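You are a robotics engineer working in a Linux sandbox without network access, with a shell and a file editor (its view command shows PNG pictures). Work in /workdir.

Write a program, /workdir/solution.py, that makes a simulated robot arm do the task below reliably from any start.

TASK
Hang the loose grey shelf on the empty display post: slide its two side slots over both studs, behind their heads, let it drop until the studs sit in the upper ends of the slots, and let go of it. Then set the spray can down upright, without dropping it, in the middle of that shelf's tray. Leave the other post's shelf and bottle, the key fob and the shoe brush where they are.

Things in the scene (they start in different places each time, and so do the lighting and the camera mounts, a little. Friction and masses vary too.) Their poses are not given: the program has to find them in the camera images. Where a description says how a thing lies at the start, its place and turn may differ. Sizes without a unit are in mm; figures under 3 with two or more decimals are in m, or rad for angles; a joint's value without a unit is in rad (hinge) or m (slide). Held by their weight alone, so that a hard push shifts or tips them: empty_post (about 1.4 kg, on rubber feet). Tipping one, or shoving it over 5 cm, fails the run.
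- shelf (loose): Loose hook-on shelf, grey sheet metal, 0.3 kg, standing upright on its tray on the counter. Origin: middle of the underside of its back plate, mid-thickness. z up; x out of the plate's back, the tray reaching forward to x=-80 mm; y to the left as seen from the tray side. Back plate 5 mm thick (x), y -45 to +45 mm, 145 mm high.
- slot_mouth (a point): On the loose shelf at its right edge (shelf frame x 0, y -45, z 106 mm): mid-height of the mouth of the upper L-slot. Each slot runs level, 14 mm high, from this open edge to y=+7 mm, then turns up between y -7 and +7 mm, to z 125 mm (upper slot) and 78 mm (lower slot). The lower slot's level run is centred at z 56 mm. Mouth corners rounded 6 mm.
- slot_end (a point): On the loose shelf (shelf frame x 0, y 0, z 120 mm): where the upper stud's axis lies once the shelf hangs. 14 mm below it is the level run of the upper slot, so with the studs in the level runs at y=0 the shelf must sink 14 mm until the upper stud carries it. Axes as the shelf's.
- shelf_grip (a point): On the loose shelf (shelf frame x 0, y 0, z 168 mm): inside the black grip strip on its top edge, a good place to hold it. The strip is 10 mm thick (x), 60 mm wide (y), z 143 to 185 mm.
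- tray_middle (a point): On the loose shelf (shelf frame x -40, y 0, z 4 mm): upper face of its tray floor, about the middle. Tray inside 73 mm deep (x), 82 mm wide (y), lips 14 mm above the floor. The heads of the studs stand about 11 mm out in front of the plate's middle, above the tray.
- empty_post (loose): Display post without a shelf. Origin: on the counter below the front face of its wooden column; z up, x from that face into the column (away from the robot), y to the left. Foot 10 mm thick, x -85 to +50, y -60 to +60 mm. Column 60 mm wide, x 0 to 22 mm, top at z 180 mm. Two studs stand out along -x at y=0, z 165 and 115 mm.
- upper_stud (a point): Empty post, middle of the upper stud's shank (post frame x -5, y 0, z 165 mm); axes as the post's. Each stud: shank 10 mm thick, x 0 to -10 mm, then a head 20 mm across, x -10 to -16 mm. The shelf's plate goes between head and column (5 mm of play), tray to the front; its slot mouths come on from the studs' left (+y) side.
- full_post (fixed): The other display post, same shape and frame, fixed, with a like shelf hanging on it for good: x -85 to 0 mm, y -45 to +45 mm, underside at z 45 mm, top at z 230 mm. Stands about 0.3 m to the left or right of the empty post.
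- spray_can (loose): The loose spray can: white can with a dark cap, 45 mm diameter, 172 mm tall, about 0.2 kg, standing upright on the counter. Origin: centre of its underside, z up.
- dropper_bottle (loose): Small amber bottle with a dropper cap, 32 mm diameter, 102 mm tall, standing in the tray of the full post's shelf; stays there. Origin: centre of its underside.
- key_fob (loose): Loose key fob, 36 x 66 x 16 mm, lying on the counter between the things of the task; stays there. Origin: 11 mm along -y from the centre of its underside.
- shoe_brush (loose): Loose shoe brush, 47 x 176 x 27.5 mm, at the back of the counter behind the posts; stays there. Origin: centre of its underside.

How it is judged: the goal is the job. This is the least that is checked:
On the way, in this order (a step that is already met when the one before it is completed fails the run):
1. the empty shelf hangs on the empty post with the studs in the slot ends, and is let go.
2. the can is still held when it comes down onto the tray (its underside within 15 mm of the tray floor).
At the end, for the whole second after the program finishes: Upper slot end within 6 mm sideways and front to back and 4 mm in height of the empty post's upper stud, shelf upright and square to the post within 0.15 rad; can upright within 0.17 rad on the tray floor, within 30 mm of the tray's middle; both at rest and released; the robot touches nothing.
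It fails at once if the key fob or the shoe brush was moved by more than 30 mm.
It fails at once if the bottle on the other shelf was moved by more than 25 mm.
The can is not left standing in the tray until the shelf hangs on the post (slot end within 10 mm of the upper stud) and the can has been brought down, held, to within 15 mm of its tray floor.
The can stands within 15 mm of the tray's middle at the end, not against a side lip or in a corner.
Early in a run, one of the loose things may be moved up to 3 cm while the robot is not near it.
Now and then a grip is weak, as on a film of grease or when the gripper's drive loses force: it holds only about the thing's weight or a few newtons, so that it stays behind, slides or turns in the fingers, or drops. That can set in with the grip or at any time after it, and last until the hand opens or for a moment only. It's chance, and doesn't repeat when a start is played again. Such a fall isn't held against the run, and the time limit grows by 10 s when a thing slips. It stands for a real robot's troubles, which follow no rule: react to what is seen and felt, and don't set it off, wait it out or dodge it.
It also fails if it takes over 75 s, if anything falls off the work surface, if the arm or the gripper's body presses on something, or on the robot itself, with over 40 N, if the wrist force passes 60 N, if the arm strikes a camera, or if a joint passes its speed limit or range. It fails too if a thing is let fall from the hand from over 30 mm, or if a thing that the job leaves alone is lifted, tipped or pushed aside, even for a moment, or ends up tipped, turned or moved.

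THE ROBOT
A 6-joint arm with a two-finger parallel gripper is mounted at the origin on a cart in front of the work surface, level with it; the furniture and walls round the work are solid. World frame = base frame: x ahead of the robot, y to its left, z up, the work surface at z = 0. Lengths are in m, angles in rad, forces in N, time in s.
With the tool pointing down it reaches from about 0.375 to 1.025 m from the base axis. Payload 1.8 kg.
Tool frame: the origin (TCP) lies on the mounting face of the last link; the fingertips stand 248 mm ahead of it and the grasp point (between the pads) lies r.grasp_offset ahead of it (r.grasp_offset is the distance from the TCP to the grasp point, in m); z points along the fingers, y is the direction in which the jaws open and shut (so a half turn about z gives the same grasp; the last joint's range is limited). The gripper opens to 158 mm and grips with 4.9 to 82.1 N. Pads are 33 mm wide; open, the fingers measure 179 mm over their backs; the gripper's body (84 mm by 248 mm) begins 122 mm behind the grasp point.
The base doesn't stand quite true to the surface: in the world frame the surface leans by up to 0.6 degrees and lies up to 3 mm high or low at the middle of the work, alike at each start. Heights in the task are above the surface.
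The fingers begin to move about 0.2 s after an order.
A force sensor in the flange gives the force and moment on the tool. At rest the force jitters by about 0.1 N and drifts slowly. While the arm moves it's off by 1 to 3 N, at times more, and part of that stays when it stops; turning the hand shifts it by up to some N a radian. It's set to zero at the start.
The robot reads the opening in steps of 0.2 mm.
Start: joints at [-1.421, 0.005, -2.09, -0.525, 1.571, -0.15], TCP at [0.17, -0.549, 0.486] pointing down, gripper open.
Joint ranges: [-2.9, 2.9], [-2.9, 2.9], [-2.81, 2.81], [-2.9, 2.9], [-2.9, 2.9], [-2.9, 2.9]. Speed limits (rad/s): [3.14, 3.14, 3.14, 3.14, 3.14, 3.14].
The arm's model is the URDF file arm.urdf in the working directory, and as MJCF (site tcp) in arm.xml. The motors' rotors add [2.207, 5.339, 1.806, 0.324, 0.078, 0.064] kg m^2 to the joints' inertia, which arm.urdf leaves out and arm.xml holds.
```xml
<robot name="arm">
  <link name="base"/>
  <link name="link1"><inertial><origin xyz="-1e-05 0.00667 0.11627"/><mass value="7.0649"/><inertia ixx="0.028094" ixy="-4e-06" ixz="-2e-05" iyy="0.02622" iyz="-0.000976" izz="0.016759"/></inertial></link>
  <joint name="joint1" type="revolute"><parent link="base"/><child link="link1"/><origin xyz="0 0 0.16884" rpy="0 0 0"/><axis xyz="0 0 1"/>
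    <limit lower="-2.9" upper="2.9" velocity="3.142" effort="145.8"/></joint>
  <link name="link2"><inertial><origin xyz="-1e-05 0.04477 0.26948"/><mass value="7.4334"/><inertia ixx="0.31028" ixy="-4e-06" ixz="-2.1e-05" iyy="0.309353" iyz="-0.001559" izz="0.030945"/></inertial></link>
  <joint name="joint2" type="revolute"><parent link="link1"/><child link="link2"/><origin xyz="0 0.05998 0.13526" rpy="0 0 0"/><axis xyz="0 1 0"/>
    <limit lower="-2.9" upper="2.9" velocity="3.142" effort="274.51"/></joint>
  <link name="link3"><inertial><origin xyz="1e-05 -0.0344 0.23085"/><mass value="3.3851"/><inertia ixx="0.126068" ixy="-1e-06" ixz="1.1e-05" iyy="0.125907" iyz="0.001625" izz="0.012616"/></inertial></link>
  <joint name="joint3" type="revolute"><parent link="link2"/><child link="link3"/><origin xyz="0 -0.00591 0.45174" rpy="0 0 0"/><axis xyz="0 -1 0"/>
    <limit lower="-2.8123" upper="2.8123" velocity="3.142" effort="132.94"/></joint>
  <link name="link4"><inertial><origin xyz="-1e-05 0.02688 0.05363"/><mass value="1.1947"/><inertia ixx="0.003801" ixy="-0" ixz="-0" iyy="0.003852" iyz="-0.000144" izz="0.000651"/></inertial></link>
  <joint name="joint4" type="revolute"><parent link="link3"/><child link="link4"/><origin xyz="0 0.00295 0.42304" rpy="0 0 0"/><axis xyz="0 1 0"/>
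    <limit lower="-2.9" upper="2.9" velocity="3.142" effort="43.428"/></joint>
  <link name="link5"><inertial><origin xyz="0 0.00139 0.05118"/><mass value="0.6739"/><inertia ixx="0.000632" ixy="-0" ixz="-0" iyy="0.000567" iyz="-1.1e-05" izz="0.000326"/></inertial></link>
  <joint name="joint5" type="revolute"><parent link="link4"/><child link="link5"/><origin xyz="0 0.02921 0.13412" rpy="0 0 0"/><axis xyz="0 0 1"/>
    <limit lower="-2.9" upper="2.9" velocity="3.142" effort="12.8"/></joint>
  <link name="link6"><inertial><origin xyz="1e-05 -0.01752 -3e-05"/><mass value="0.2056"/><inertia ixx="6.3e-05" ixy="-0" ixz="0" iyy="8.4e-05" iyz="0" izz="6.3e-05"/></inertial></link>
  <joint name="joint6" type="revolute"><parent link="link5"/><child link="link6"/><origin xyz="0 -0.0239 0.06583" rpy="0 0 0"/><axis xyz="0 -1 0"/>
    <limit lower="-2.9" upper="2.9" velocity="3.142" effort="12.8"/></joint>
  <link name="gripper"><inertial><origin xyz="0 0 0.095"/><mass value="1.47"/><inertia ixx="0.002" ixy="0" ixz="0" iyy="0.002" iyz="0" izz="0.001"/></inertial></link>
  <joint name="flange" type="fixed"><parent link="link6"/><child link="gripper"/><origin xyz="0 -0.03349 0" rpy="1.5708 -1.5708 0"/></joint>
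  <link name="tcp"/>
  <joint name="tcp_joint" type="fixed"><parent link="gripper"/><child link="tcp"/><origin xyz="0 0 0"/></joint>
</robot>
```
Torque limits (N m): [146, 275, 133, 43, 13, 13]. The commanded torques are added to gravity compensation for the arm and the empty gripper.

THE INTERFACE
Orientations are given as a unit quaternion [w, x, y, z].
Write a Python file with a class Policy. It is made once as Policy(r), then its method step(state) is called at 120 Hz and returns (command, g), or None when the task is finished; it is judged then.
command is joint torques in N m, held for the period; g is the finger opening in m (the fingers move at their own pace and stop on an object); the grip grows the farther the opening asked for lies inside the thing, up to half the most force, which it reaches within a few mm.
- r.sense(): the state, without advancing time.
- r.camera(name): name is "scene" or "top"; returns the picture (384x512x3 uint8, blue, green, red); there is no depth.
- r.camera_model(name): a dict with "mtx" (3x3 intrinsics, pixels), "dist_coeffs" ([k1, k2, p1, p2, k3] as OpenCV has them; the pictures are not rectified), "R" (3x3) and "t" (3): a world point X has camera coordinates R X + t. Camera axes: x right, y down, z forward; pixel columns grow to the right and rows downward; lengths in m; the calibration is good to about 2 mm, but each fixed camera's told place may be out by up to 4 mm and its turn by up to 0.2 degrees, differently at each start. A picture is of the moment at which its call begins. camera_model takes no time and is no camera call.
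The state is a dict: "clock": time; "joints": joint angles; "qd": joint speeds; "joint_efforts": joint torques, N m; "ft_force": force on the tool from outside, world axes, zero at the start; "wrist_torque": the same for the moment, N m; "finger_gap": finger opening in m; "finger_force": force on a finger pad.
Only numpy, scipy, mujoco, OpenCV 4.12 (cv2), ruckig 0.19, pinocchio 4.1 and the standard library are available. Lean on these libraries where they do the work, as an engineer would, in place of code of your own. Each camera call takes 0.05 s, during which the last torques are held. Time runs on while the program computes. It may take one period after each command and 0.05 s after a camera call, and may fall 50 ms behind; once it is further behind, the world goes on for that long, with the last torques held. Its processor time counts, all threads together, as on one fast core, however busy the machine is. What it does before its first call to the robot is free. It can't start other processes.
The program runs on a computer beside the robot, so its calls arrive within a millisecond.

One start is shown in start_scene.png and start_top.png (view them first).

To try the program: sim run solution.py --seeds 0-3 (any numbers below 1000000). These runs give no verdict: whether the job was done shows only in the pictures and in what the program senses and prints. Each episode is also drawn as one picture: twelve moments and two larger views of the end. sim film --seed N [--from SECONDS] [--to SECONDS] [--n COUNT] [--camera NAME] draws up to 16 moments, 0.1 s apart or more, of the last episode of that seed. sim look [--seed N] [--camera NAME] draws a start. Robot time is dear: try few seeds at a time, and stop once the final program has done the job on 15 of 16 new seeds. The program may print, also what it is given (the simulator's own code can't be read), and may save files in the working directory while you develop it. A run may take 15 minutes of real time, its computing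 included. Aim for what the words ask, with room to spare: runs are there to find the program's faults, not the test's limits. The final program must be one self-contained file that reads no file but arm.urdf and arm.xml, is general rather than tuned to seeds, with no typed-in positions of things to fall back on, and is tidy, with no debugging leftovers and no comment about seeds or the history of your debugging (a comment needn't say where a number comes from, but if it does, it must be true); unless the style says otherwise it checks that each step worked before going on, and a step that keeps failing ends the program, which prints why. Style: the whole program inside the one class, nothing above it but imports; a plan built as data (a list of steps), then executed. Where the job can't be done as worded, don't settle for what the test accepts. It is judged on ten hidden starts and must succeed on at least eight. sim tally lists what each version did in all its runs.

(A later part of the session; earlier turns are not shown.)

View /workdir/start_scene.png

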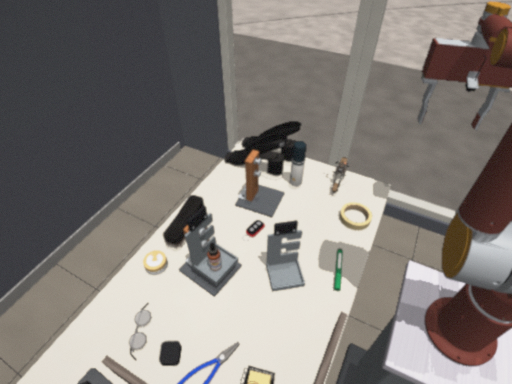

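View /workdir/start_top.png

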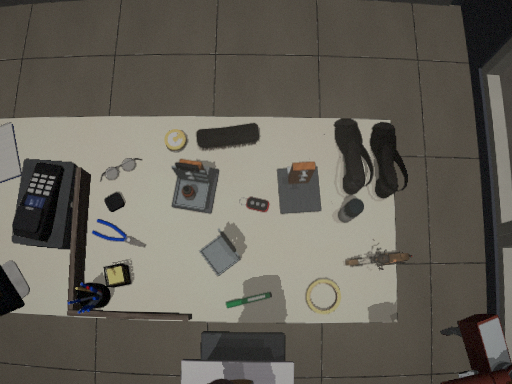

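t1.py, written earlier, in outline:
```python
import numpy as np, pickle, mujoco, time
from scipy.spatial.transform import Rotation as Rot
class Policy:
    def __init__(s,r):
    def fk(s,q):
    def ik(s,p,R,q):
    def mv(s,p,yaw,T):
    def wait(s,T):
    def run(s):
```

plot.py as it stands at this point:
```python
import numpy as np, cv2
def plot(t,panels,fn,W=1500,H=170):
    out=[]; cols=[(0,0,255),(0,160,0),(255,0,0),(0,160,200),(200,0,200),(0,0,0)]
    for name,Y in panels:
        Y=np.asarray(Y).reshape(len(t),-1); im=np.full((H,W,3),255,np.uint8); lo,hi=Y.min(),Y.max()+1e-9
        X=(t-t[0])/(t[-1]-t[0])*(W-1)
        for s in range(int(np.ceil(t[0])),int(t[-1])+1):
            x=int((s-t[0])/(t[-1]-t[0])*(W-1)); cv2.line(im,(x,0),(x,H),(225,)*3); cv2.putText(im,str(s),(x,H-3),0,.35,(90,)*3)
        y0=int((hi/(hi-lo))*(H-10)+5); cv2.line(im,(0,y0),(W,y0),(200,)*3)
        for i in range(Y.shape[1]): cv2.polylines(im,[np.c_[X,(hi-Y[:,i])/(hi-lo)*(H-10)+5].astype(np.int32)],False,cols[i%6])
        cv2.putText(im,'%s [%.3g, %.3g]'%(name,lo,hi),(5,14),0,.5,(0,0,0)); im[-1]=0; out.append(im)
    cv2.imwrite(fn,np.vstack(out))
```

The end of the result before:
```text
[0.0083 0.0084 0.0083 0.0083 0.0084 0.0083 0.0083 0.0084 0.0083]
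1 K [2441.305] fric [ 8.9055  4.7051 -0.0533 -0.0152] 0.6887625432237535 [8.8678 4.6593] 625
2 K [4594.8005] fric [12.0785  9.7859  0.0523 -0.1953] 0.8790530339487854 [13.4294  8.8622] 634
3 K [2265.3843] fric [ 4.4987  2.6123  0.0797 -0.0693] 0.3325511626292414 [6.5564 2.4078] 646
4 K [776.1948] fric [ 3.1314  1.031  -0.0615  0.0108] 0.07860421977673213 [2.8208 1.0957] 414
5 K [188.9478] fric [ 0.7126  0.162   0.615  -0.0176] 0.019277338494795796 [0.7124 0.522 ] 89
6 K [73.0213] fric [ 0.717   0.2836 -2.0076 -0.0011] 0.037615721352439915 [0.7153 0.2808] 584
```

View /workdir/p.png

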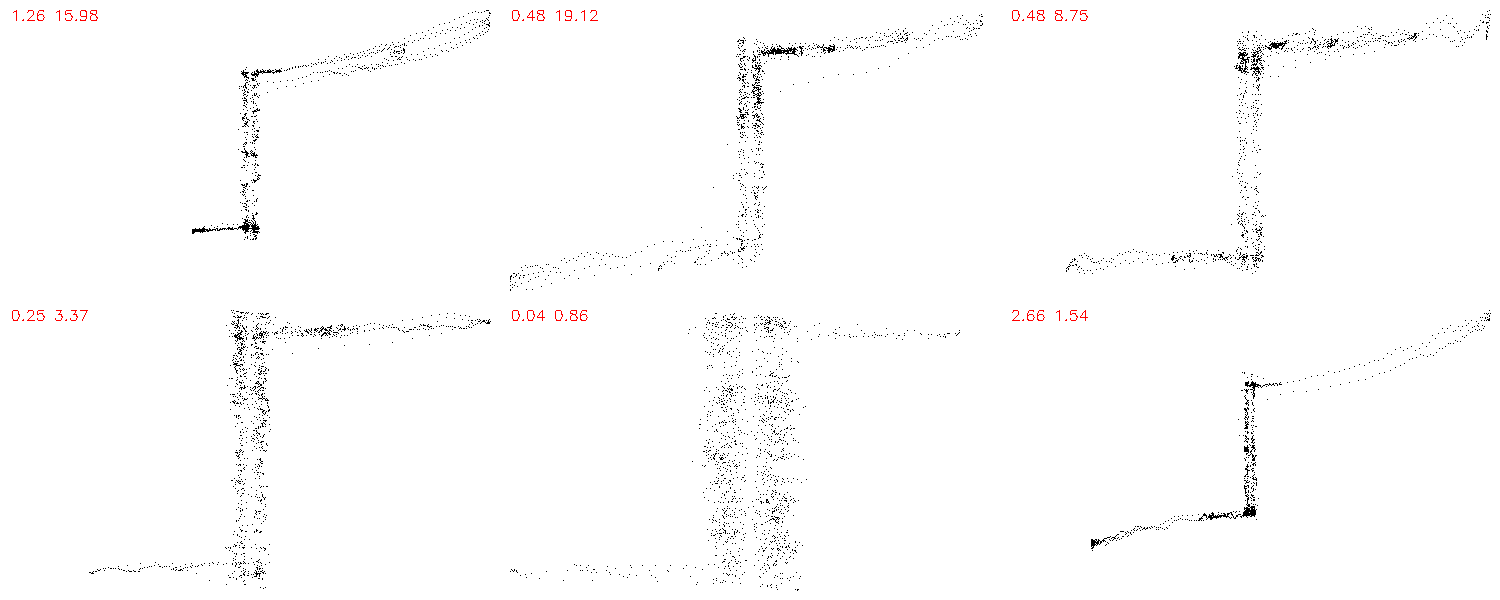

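```bash
cd /workdir; cat > loc.py <<'E'
import numpy as np,mujoco,pickle,sys
from scipy.spatial.transform import Rotation as Rot
from t1 import Policy as T1
from plot import plot
K=np.array([2400,4400,2200,780,200,200.]);FC=np.array([8.9,13.4,6.5,2.8,.71,.71]);FV=np.array([4.7,8.9,2.4,1.1,.3,.28])
h=T1(None); q=np.array([-0.144,-0.010,-1.92,-0.342,1.5708,-1.715]); h.q=q; ref=[];h.st={'clock':0}
def gen():
    yield from h.wait(.3)
    for p,yaw,T in (([.5,.1,.2],1.,1.5),([.5,.1,.23],1.,.6),([.65,-.1,.23],1.6,1.8),([.67,-.1,.23],1.6,1.5),([.668,-.1,.23],1.6,.4),([.668,-.16,.23],1.6,2.5),([.668,-.16,.215],1.6,1.2)):
        yield from h.mv(p,yaw,T); yield from h.wait(.4)
for _ in gen(): ref.append(h.q.copy()); h.st['clock']+=1/120
ref=np.array(ref); V=np.gradient(ref,axis=0)*120; A=np.gradient(V,axis=0)*120
m=mujoco.MjModel.from_xml_path('arm.xml');d=mujoco.MjData(m);B=m.dof_armature.copy()
Ms=[];Gs=[];Cs=[];Js=[]
for x,v in zip(ref,V):
    d.qpos[:]=x;d.qvel[:]=0;mujoco.mj_forward(m,d);g=d.qfrc_bias.copy();d.qvel[:]=v;mujoco.mj_forward(m,d);M=np.zeros((6,6));mujoco.mj_fullM(m,d,M);Ms.append(M);Gs.append(g);Cs.append(d.qfrc_bias-g);Js.append(h.fk(x)[2])
def sim(kd,wp,al,ki,v0,ff,fs=1.,lag=.6,pl=False,ke=0):
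    rng=np.random.default_rng(0); q=ref[0].copy(); th=q+Gs[0]/K; qv=np.zeros(6); w=np.zeros(6); xh=q.copy(); I=np.zeros(6); tp=np.zeros(6); E=[];Ac=[]; n=8; dt=1/120/n
    Kd=kd*np.array([3.0,6.,2.2,.42,.11,.065]); Kp=Kd*wp
    for i in range(len(ref)):
        wm=w+rng.normal(0,.0015,6)
        xh+=(wm+ (Gs[max(i-1,0)]-Gs[i])*120/K)/120; xh+=al/120*(q-xh); e=ref[i]-xh
        I=np.clip(I+ki*Kp*e/120,-FC,FC)
        tau=Ms[i]@A[i]+Cs[i]+ff*FC*np.tanh((V[i]+ke*e)/v0)+FV*V[i]+Kp*e+Kd*(V[i]-wm)+I
        E.append(Js[i]@(q-ref[i])); Mi=np.linalg.inv(Ms[i]-np.diag(B)+np.eye(6)*.003)
        for k in range(n):
            u=tp if k<lag*n else tau
            s=K*(th-q)+K*.004*(w-qv)*np.array([1,1,1,1,1,.5]); a=Mi@(s-Gs[i]-Cs[i]); qv=qv+a*dt
            w1=w+(u+Gs[i]-s-FV*w)/B*dt; w=np.sign(w1)*np.maximum(abs(w1)-fs*FC/B*dt,0); q=q+qv*dt; th=th+w*dt
        tp=tau; Ac.append(Js[i][:3]@(a-A[i]))
    E=np.array(E)*1e3;Ac=np.array(Ac); k=int(5.5*120)
    if pl: plot(np.arange(len(E))/120,[('p',E[:,:3]),('r',E[:,3:]),('a',Ac)],'p.png')
    return np.round([abs(E[:,:3]).max(),abs(E[k:,:3]).max(),E[k:,:3].std(),abs(E[k:,3:]).max(),Ac.std(),Ac[k:].std()],3)
if __name__=='__main__':
  for p in [(60,25,4,4,.005,.9),(60,40,4,4,.005,.9),(80,40,4,4,.005,.9),(60,40,2,4,.005,.9),(60,40,8,4,.005,.9),(60,40,4,8,.005,.9),(60,40,4,1,.005,.9),(60,40,4,4,.002,.9),(60,40,4,4,.015,.9),(60,60,4,4,.005,.9),(40,40,4,4,.005,.9)]:
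    print(p,sim(*p),sim(*p,fs=.75,lag=1),sim(*p,ke=8))
E
python loc.py
```

```text
(60, 25, 4, 4, 0.005, 0.9) [2.045 0.78  0.225 5.284 0.097 0.071] [1.174 0.746 0.202 3.282 0.112 0.08 ] [1.781 0.64  0.16  1.888 0.086 0.06 ]
(60, 40, 4, 4, 0.005, 0.9) [1.889 0.664 0.195 3.529 0.126 0.083] [1.176 0.592 0.194 2.232 0.238 0.209] [1.704 0.587 0.14  1.218 0.117 0.079]
(80, 40, 4, 4, 0.005, 0.9) [1.604 0.622 0.172 2.137 0.117 0.08 ] [4.60046391e+76 4.60046391e+76 1.59368523e+75 3.60133388e+77
 2.00274418e+76 2.65769580e+76] [1.499 0.546 0.126 1.058 0.116 0.085]
(60, 40, 2, 4, 0.005, 0.9) [1.506 0.656 0.183 3.531 0.106 0.073] [0.917 0.594 0.177 2.273 0.243 0.212] [1.345 0.553 0.134 1.329 0.097 0.072]
(60, 40, 8, 4, 0.005, 0.9) [2.455 1.256 0.375 3.381 0.256 0.22 ] [2.707 1.169 0.328 2.494 0.343 0.253] [2.223 0.765 0.177 1.339 0.222 0.112]
(60, 40, 4, 8, 0.005, 0.9) [2.099 0.864 0.199 1.782 0.164 0.109] [1.298 0.943 0.247 1.988 0.299 0.265] [1.961 0.696 0.136 1.071 0.151 0.091]
(60, 40, 4, 1, 0.005, 0.9) [1.558 0.756 0.206 2.118 0.107 0.07 ] [1.019 0.559 0.185 1.465 0.239 0.232] [1.428 0.433 0.144 1.174 0.099 0.068]
(60, 40, 4, 4, 0.002, 0.9) [1.56  0.566 0.188 1.954 0.116 0.082] [0.805 0.732 0.153 2.091 0.301 0.254] [1.362 0.5   0.104 1.004 0.103 0.071]
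(60, 40, 4, 4, 0.015, 0.9) [2.127 1.026 0.228 2.999 0.151 0.081] [1.705 0.885 0.194 2.168 0.261 0.198] [2.106 0.91  0.186 2.12  0.148 0.086]
(60, 60, 4, 4, 0.005, 0.9) [1.442 0.614 0.191 1.914 0.153 0.116] [2.28106228e+48 2.28106228e+48 1.06571567e+47 2.28066128e+49
 1.10106392e+48 1.46121938e+48] [1.368 0.554 0.142 1.098 0.144 0.108]
(40, 40, 4, 4, 0.005, 0.9) [2.246 0.87  0.244 5.363 0.131 0.096] [1.04  0.836 0.222 3.23  0.134 0.096] [1.947 0.668 0.167 1.883 0.115 0.072]
```

```bash
cd /workdir; cat > vis.py <<'E'
import cv2
import numpy as np
from scipy.spatial.transform import Rotation


class Policy:
    AREA = (0.32, 0.86, -0.42, 0.38)
    CELL = 0.004

    # ------------------------------------------------------------------ poses
    @staticmethod
    def pose(xyz=(0, 0, 0), rotvec=(0, 0, 0)):
        T = np.eye(4)
        T[:3, :3] = cv2.Rodrigues(np.array(rotvec, float))[0]
        T[:3, 3] = xyz
        return T

    @staticmethod
    def apply(T, points):
        return np.asarray(points) @ T[:3, :3].T + T[:3, 3]

    @staticmethod
    def yaw(T):
        return np.arctan2(T[1, 0], T[0, 0])

    # ----------------------------------------------------------------- shapes
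    @staticmethod
    def box(material, x, y, z):
        return material, 2, [(x[0], y[0]), (x[1], y[0]), (x[1], y[1]), (x[0], y[1])], z

    @staticmethod
    def rod(material, axis, centre, radius, span, sides):
        turn = np.arange(sides) * 2 * np.pi / sides
        return material, axis, np.c_[np.cos(turn), np.sin(turn)] * radius + centre, span

    @staticmethod
    def mesh(*prisms):
        """Join prisms (mm) into a mesh (m) whose faces share a label if they are lit alike."""
        points, faces, bounds, labels = [], [], [], {}
        for part, (material, axis, outline, span) in enumerate(prisms):
            n, first = len(outline), len(points)
            solid = np.roll([(*p, h) for h in span for p in outline], axis + 1, 1) / 1000
            points.extend(solid)
            bounds.append((solid.min(0), solid.max(0)))
            loops = [list(range(n))[::-1], list(range(n, 2 * n))]
            loops += [[i, (i + 1) % n, (i + 1) % n + n, i + n] for i in range(n)]
            for loop in loops:
                a, b, c = solid[loop[:3]]
                normal = np.cross(b - a, c - b)
                normal /= np.linalg.norm(normal)
                key = (material, *np.round(normal * 1.4).astype(int))
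                faces.append((part, np.array(loop) + first, normal, normal @ a,
                              labels.setdefault(key, len(labels))))
        return dict(points=np.array(points), faces=faces, bounds=np.array(bounds),
                    materials=[key[0] for key in labels])

    def make_shapes(self):
        box, rod, plate = self.box, self.rod, (-2.5, 2.5)
        shelf = self.mesh(
            box("sheet", (-76, -2.5), (-41, 41), (0, 4)),
            box("sheet", (-80, -76), (-45, 45), (0, 18)),
            box("sheet", (-76, -2.5), (-45, -41), (0, 18)),
            box("sheet", (-76, -2.5), (41, 45), (0, 18)),
            box("sheet", plate, (-45, 45), (0, 49)),
            box("sheet", plate, (7, 45), (49, 125)),
            box("sheet", plate, (-45, -7), (63, 99)),
            box("sheet", plate, (-7, 7), (78, 99)),
            box("sheet", plate, (-45, -7), (113, 125)),
            box("sheet", plate, (-45, 45), (125, 144)),
            box("black", (-5, 5), (-30, 30), (144, 185)))
        post = self.mesh(
            box("foot", (-85, 50), (-60, 60), (0, 10)),
            box("wood", (0, 22), (-30, 30), (10, 180)),
            *[rod("steel", 0, (0, z), radius, span, 8) for z in (115, 165)
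              for radius, span in ((5, (-10, 0)), (10, (-16, -10)))])
        can = self.mesh(rod("white", 2, (0, 0), 22.5, (0, 108), 16),
                        rod("black", 2, (0, 0), 22.5, (108, 172), 16))
        return dict(shelf=shelf, post=post, can=can)

    # ----------------------------------------------------------------- vision
    @staticmethod
    def project(view, points):
        return cv2.projectPoints(np.asarray(points, float), view["rvec"], view["t"],
                                 view["mtx"], view["dist_coeffs"])[0][:, 0]

    def develop(self, name, model, picture):
        """A view whose picture is scaled so that black is 0 and the counter is 1."""
        view = dict(model, rvec=cv2.Rodrigues(model["R"])[0], eye=-model["R"].T @ model["t"],
                    blur=dict(scene=0.8, top=0.5)[name])
        x0, x1, y0, y1 = self.AREA
        mask = np.zeros(picture.shape[:2], np.uint8)
        corners = self.project(view, [(x0, y0, 0), (x1, y0, 0), (x1, y1, 0), (x0, y1, 0)])
        cv2.fillConvexPoly(mask, corners.astype(np.int32), 1)
        black, counter = np.percentile(picture[mask > 0][::3], [1, 65], axis=0)
        view["image"] = ((picture - black) / (counter - black)).astype(np.float32)
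        return view

    def facing(self, view, shape, T):
        """The faces that look towards the camera, farthest first."""
        eye = self.apply(np.linalg.inv(T), view["eye"])
        low, high = shape["bounds"][:, 0], shape["bounds"][:, 1]
        below = high[:, None] <= low[None] + 1e-6
        nearer = ((below & (eye > high[:, None])) | (below.transpose(1, 0, 2) & (eye < low[:, None]))).any(2)
        hidden = nearer & ~nearer.T
        left, rank = list(range(len(low))), {}
        while left:
            part = left.pop(int(np.argmin(hidden[np.ix_(left, left)].sum(0))))
            rank[part] = len(rank)
        faces = [f for f in shape["faces"] if f[2] @ eye > f[3]]
        return sorted(faces, key=lambda f: rank[f[0]])

    def paint(self, canvas, view, corner, scale, shape, T, faces, first):
        pixels = (self.project(view, self.apply(T, shape["points"])) - corner + 0.5) * scale - 0.5
        pixels = np.round(pixels * 16).astype(np.int32)
        for _, loop, _, _, label in faces:
            cv2.fillConvexPoly(canvas, pixels[loop], first + label, cv2.LINE_8, 4)
        return canvas

    def fit(self, view, shape, T, freedom, behind=(), hidden=(), blurs=(2, 1.5, 1, 1, 0, 0, 0, 0), scale=4):
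        """Refine a pose until the drawn shape matches the picture.

        Each row of freedom is one way the pose may be off (shift and turn in the shape's own
        frame), as long as its expected size. Face colours and background come from the picture.
        """
        pixels = self.project(view, self.apply(T, shape["points"]))
        corner = np.maximum(pixels.min(0).astype(int) - 10, 0)
        end = np.minimum(pixels.max(0).astype(int) + 11, view["image"].shape[1::-1])
        if (end - corner).min() < 20:
            return dict(T=T, match=0.0)
        image = view["image"][corner[1]:end[1], corner[0]:end[0]]
        size = tuple(end - corner)
        blank = np.zeros((size[1] * scale, size[0] * scale), np.uint8)
        backdrop, cover, materials = blank.copy(), blank.copy(), [None]
        for other, at in behind:
            self.paint(backdrop, view, corner, scale, other, at, self.facing(view, other, at), len(materials))
            materials += other["materials"]
        for other, at in hidden:
            self.paint(cover, view, corner, scale, other, at, other["faces"], 1)
        first = len(materials)
        materials += shape["materials"]
        usual = np.array([self.COLOURS.get(m, (0, 0, 0)) for m in materials], np.float32)
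        seen = cv2.resize((cover == 0).astype(np.float32), size, interpolation=cv2.INTER_AREA) > 0.99

        def soft(a, sigma):
            return cv2.GaussianBlur(a, (0, 0), sigma) if sigma else a

        def shrink(a):
            return soft(cv2.resize(a, size, interpolation=cv2.INTER_AREA).astype(np.float32), view["blur"])

        def moved(x):
            twist = x @ freedom
            return start @ self.pose(twist[:3], twist[3:])

        def draw(x):
            return self.paint(backdrop.copy(), view, corner, scale, shape, moved(x), faces, first)

        def shade(labels):
            layers = shrink(palette.take(labels).view(np.uint8).reshape(*labels.shape, 4)) / 160
            return layers[..., :3] + layers[..., 3:] * ground

        start, x, weight = T, np.zeros(len(freedom)), seen.astype(np.float32)
        nudges = np.diag(0.001 / np.linalg.norm(freedom * [1, 1, 1, .08, .08, .08], axis=1))
        for blur in blurs:
            faces = self.facing(view, shape, moved(x))
            labels = draw(x)
            used = np.flatnonzero(cv2.calcHist([labels], [0], None, [256], [0, 256])[:, 0])
            share = np.dstack([shrink(cv2.compare(labels, int(i), cv2.CMP_EQ)) / 255 for i in used])
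            free = cv2.erode(((share[..., 0] > 0.95) & seen).astype(np.float32),
                             np.ones((3, 3) if blur else (1, 1)))
            ground = ((soft(image * free[..., None], 1.5) + 1e-3 * soft(image * free[..., None], 5) + 1e-7)
                      / (soft(free, 1.5) + 1e-3 * soft(free, 5) + 1e-7)[..., None])
            A = (share[..., 1:] * weight[..., None]).reshape(-1, len(used) - 1)
            rest = ((image - share[..., :1] * ground) * weight[..., None]).reshape(-1, 3)
            colours = np.linalg.solve(A.T @ A + 0.5 * np.eye(A.shape[1]), A.T @ rest + 0.5 * usual[used[1:]])
            palette = np.c_[usual * 160, np.zeros(len(usual))]
            palette[used[1:], :3] = colours * 160
            palette[0, 3] = 160
            palette = np.clip(palette + 0.5, 0, 255).astype(np.uint8).view(np.uint32)[:, 0]
            drawn = shade(labels)
            error = soft((image - drawn) * seen[..., None], blur)
            weight = seen / np.sqrt(1 + (error ** 2).mean(2) / (0.15 if blur else 0.06) ** 2)
            J = np.array([(soft(shade(draw(x + n)) - shade(draw(x - n)), blur) * weight[..., None]).ravel()
                          / (2 * n.sum()) for n in nudges]) / self.PIXEL_NOISE
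            r = (error * weight[..., None]).ravel() / self.PIXEL_NOISE
            step = np.linalg.solve(J @ J.T + np.eye(len(x)), J @ r - x)
            x += step * (1.4 if blur else 1.2)
        inside = share[..., used >= first].sum(2)
        near = (cv2.dilate(inside, np.ones((3, 3))) > 0.3) & seen
        area = share[..., 1:].sum((0, 1)) * (used[1:] >= first)
        self.dbg = (image, drawn, weight)
        return dict(T=moved(x), x=x, rms=np.sqrt((error[near] ** 2).mean()),
                    match=1 - np.abs(error[near]).sum() / np.abs((image - shade(backdrop))[near]).sum(),
                    colours={(materials[i], i): np.round(c, 2) for i, c, a in zip(used[1:], colours, area) if a > 60},
                    sd=np.sqrt(np.diag(np.linalg.inv(J @ J.T + np.eye(len(x))))))

    PIXEL_NOISE = 0.25
    COLOURS = dict(sheet=(.5, .47, .43), black=(.07, .06, .05), foot=(.38, .33, .31),
                   wood=(.2, .35, .6), steel=(.8, .75, .7), white=(.7, .68, .66))

    def search(self, views, shape, stance, yaws, count):
        """The likeliest places of a shape resting in a given stance, by its colours and outline."""
        x0, x1, y0, y1 = self.AREA
        pad = 55
        nx, ny = round((x1 - x0) / self.CELL), round((y1 - y0) / self.CELL)
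        layers = {}

        def layer(index, material, level):
            if (index, material, level) not in layers:
                view = views[index]
                grid = np.array([[0, self.CELL, x0 - pad * self.CELL], [self.CELL, 0, y0 - pad * self.CELL],
                                 [0, 0, level / 100], [0, 0, 1]])
                layers[index, material, level] = cv2.warpPerspective(
                    self.likeness(view, material), view["mtx"] @ np.c_[view["R"], view["t"]] @ grid,
                    (ny + 2 * pad, nx + 2 * pad), flags=cv2.INTER_LINEAR | cv2.WARP_INVERSE_MAP)
            return layers[index, material, level]

        scores = np.zeros((len(yaws), nx, ny), np.float32)
        for score, yaw in zip(scores, yaws):
            T = self.pose(rotvec=(0, 0, yaw)) @ stance
            probes = {m: self.apply(T, p) for m, p in shape["probes"].items()}
            probes["counter"] = self.apply(self.pose(rotvec=(0, 0, yaw)), self.surround(shape, stance))
            for material, points in probes.items():
                cells = np.round(points / (self.CELL, self.CELL, 0.01)).astype(int) + (pad, pad, 0)
                for index in range(len(views)):
                    for i, j, level in cells:
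                        cv2.scaleAdd(layer(index, material, level)[i:i + nx, j:j + ny],
                                     1 / (len(points) * len(probes) * len(views)), score, score)
        found = []
        for _ in range(count):
            k, i, j = np.unravel_index(scores.argmax(), scores.shape)
            at = self.pose((x0 + i * self.CELL, y0 + j * self.CELL, 0), (0, 0, yaws[k])) @ stance
            found.append((float(scores[k, i, j]), at))
            scores[np.cos(yaws - yaws[k]) > 0.85, max(i - 6, 0):i + 7, max(j - 6, 0):j + 7] = -1
        return found

    def surround(self, shape, stance):
        """Points of the counter just outside a resting shape."""
        points = self.apply(stance, shape["points"])
        (x0, y0), (x1, y1) = points.min(0)[:2], points.max(0)[:2]
        return np.array([p for u in (0.1, 0.37, 0.63, 0.9) for x, y in [(x0 + u * (x1 - x0), y0 + u * (y1 - y0))]
                         for p in ((x, y0 - .007, 0), (x, y1 + .007, 0), (x0 - .007, y, 0), (x1 + .007, y, 0))])

    def likeness(self, view, material):
        """How well each pixel of the undistorted picture suits a material, 0 to 1."""
        if "flat" not in view:
            view["flat"] = cv2.undistort(view["image"], view["mtx"], view["dist_coeffs"])
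        if material not in view:
            grey, warmth = view["flat"].mean(2), view["flat"][..., 2] - view["flat"][..., 0]
            greys, warmths = self.LOOKS[material]
            view[material] = cv2.GaussianBlur(np.float32(
                np.interp(grey, greys, (0, 1, 1, 0)) * np.interp(warmth, warmths, (0, 1, 1, 0))), (0, 0), 0.8)
        return view[material]

    LOOKS = dict(counter=((.35, .95, 2, 3), (-.15, -.05, .15, .3)),
                 sheet=((.05, .2, .78, .95), (-.5, -.3, -.02, .06)),
                 black=((-2, -1, .14, .3), (-.5, -.3, .04, .12)),
                 foot=((.08, .18, .45, .6), (-.3, -.15, .02, .08)),
                 wood=((0, .1, .8, 1), (.06, .18, 2, 3)),
                 white=((.2, .4, 2, 3), (-.5, -.3, .1, .2)))

    def add_probes(self, shapes):
        def grid(x, y, z):
            return np.array(np.meshgrid(x, y, z)).reshape(3, -1).T / 1000
        shapes["shelf"]["probes"] = dict(
            sheet=np.r_[grid((-72, -40, -8), (-37, 0, 37), 10), grid(0, (-35, 0, 35), (35, 85, 135))],
            black=grid(0, (-22, 0, 22), (160, 175)))
        shapes["post"]["probes"] = dict(
            foot=grid((-77, -50, -25), (-52, -20, 20, 52), 10),
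            wood=np.r_[grid((6, 16), (-22, 0, 22), 178), grid(5, (-22, 22), (40, 90, 140))])
        shapes["can"]["probes"] = dict(
            black=grid((-13, 13), (-13, 13), (130, 165)), white=grid((-8, 8), (-8, 8), (20, 60)))
E
cat > tv.py <<'E'
import pickle,time,numpy as np,cv2,sys
from vis import Policy
cv2.setNumThreads(1)
np.set_printoptions(precision=3,suppress=True,linewidth=170)
P=Policy();S=P.make_shapes();P.add_probes(S)
fr=np.diag([.02,.02,0,0,0,.2])[[0,1,5]]
tiles={k:[] for k in S}
for s in range(12):
    d=pickle.load(open(f'data/s{s}.pkl','rb'))
    V=[P.develop(c,d[c+'_m'],d[c][0]) for c in('scene','top')]
    for n,yaws in (('post',np.arange(-.6,.61,.15)),('shelf',np.arange(36)*np.pi/18),('can',np.zeros(1))):
        t=time.process_time();c=P.search(V,S[n],np.eye(4),yaws,3);t1=time.process_time()
        F=[];row=[]
        for v in V:
            F.append(P.fit(v,S[n],c[0][1],fr[:2] if n=='can' else fr))
            for a in P.dbg[:2]:
                im=np.zeros((100,90,3),np.uint8);a=np.clip(a*210+15,0,255)[:100,:90];im[:a.shape[0],:a.shape[1]]=a;row.append(cv2.resize(im,None,fx=2.2,fy=2.2,interpolation=cv2.INTER_NEAREST))
        tiles[n].append(np.hstack(row))
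        f=lambda T:np.r_[T[:2,3],P.yaw(T)]
        print(s,n,np.array([x[0] for x in c]),f(F[1]['T']),'d',(f(F[0]['T'])-f(F[1]['T']))*1e3,'m',np.array([x['match'] for x in F]),np.array([x['rms'] for x in F]),'%.2f %.2f'%(t1-t,time.process_time()-t1))
for n,T in tiles.items(): cv2.imwrite(f'f_{n}.png',np.vstack([np.hstack(T[i:i+2]) for i in range(0,12,2)]))
E
OMP_NUM_THREADS=1 OPENBLAS_NUM_THREADS=1 python tv.py
```

View /workdir/f_shelf.png

View /workdir/f_post.png

View /workdir/f_can.png

```text
0 post [0.855 0.708 0.632] [ 0.675  0.086 -0.22 ] d [-7.507  2.91   4.761] m [0.919 0.907] [0.078 0.09 ] 0.08 0.20
0 shelf [0.736 0.688 0.679] [ 0.475  0.041 -0.421] d [-6.392  1.101 12.911] m [0.891 0.795] [0.07  0.075] 0.08 0.15
0 can [0.834 0.795 0.788] [ 0.612 -0.303  0.   ] d [-14.937   5.943   0.   ] m [ 0.733 -0.609] [0.101 0.257] 0.02 0.08
1 post [0.865 0.739 0.664] [ 0.641 -0.179  0.196] d [ 3.066  0.831 -1.333] m [0.836 0.893] [0.11  0.095] 0.08 0.17
1 shelf [0.787 0.675 0.654] [ 0.438  0.161 -3.073] d [ 4.314 -2.396 31.265] m [0.86  0.845] [0.085 0.085] 0.09 0.13
1 can [0.843 0.809 0.785] [ 0.619 -0.289  0.   ] d [-18.134   6.829   0.   ] m [0.717 0.648] [0.111 0.139] 0.02 0.07
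2 post [0.851 0.699 0.618] [ 0.679  0.106 -0.177] d [-7.453  6.553 -0.853] m [0.912 0.903] [0.074 0.088] 0.07 0.23
2 shelf [0.782 0.695 0.667] [0.473 0.021 0.08 ] d [-4.092 10.702 46.01 ] m [0.812 0.771] [0.1   0.125] 0.09 0.13
2 can [0.868 0.803 0.796] [ 0.618 -0.297  0.   ] d [-20.603   4.692   0.   ] m [0.655 0.165] [0.123 0.212] 0.03 0.09
3 post [0.874 0.735 0.721] [ 0.666 -0.133  0.038] d [0.585 3.038 8.286] m [0.907 0.933] [0.08  0.063] 0.08 0.17
3 shelf [0.775 0.762 0.681] [0.486 0.102 1.184] d [ 2.921  5.173 10.947] m [0.878 0.839] [0.099 0.094] 0.09 0.13
3 can [0.895 0.848 0.846] [ 0.623 -0.298  0.   ] d [-17.141  -2.753   0.   ] m [0.754 0.701] [0.103 0.093] 0.03 0.07
4 post [0.872 0.707 0.626] [ 0.686  0.146 -0.189] d [4.083 3.062 5.188] m [0.93  0.922] [0.071 0.074] 0.07 0.19
4 shelf [0.838 0.685 0.683] [0.436 0.181 3.014] d [ 2.867 -0.668  0.442] m [0.834 0.75 ] [0.088 0.086] 0.08 0.13
4 can [0.881 0.856 0.832] [ 0.61  -0.295  0.   ] d [-10.543  -7.134   0.   ] m [0.718 0.348] [0.088 0.185] 0.03 0.07
5 post [0.825 0.723 0.69 ] [ 0.633 -0.145 -0.095] d [ 4.579 -0.516 26.932] m [0.877 0.934] [0.107 0.062] 0.07 0.16
5 shelf [0.798 0.705 0.681] [0.501 0.048 0.12 ] d [ 4.915  2.254 28.232] m [0.878 0.868] [0.074 0.092] 0.08 0.13
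5 can [0.914 0.898 0.883] [0.721 0.019 0.   ] d [-14.282 -14.414   0.   ] m [0.59  0.669] [0.205 0.095] 0.03 0.08
6 post [0.837 0.697 0.688] [ 0.68   0.139 -0.05 ] d [ 2.858  3.875 -0.461] m [0.901 0.908] [0.091 0.089] 0.07 0.18
6 shelf [0.801 0.697 0.695] [0.458 0.023 3.079] d [ 2.415  0.994 20.868] m [0.865 0.818] [0.075 0.077] 0.08 0.12
6 can [0.856 0.85  0.842] [ 0.619 -0.3    0.   ] d [-14.22    1.734   0.   ] m [0.692 0.592] [0.084 0.129] 0.03 0.07
7 post [0.828 0.683 0.66 ] [ 0.651 -0.143 -0.122] d [-7.159  5.586  0.076] m [0.901 0.922] [0.086 0.067] 0.07 0.17
7 shelf [0.805 0.719 0.689] [ 0.47  -0.03   0.558] d [ -3.154   3.6   -31.313] m [0.843 0.81 ] [0.092 0.083] 0.09 0.13
7 can [0.89  0.869 0.834] [0.725 0.032 0.   ] d [-10.758  -9.803   0.   ] m [0.652 0.35 ] [0.201 0.1  ] 0.03 0.09
8 post [0.868 0.682 0.653] [0.64  0.188 0.127] d [ 3.216  3.613 -1.533] m [0.921 0.917] [0.087 0.086] 0.08 0.21
8 shelf [0.837 0.729 0.72 ] [0.389 0.214 2.188] d [ 4.328  2.454 -1.996] m [0.904 0.8  ] [0.093 0.142] 0.10 0.15
8 can [0.914 0.905 0.903] [0.72  0.011 0.   ] d [-13.626 -10.075   0.   ] m [0.537 0.662] [0.196 0.092] 0.03 0.09
9 post [0.852 0.702 0.684] [ 0.683 -0.118  0.119] d [-9.012  3.032 17.16 ] m [0.866 0.894] [0.109 0.093] 0.08 0.18
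9 shelf [0.764 0.693 0.69 ] [ 0.482  0.109 -2.989] d [-7.829  1.582 28.335] m [0.83 0.82] [0.09  0.088] 0.09 0.14
9 can [0.863 0.833 0.831] [0.729 0.022 0.   ] d [-19.001   4.373   0.   ] m [ 0.668 -0.337] [0.153 0.115] 0.03 0.09
10 post [0.871 0.716 0.644] [ 0.657  0.118 -0.151] d [-0.424  3.093 -5.744] m [0.916 0.937] [0.072 0.055] 0.08 0.22
10 shelf [0.763 0.705 0.688] [0.413 0.212 1.858] d [ -1.412   1.36  -18.376] m [0.897 0.897] [0.088 0.075] 0.10 0.14
10 can [0.812 0.791 0.79 ] [ 0.736 -0.175  0.   ] d [  3.154 -17.332   0.   ] m [ 0.565 -0.579] [0.096 0.021] 0.03 0.08
11 post [0.845 0.684 0.637] [ 0.648  0.148 -0.211] d [2.88  1.938 8.504] m [0.901 0.875] [0.085 0.104] 0.08 0.22
11 shelf [0.79  0.684 0.683] [0.437 0.138 2.568] d [2.564 3.399 3.04 ] m [0.885 0.807] [0.083 0.093] 0.09 0.16
11 can [0.888 0.81  0.808] [ 0.614 -0.295  0.   ] d [-17.738  -7.958   0.   ] m [0.418 0.709] [0.15  0.074] 0.03 0.08
```

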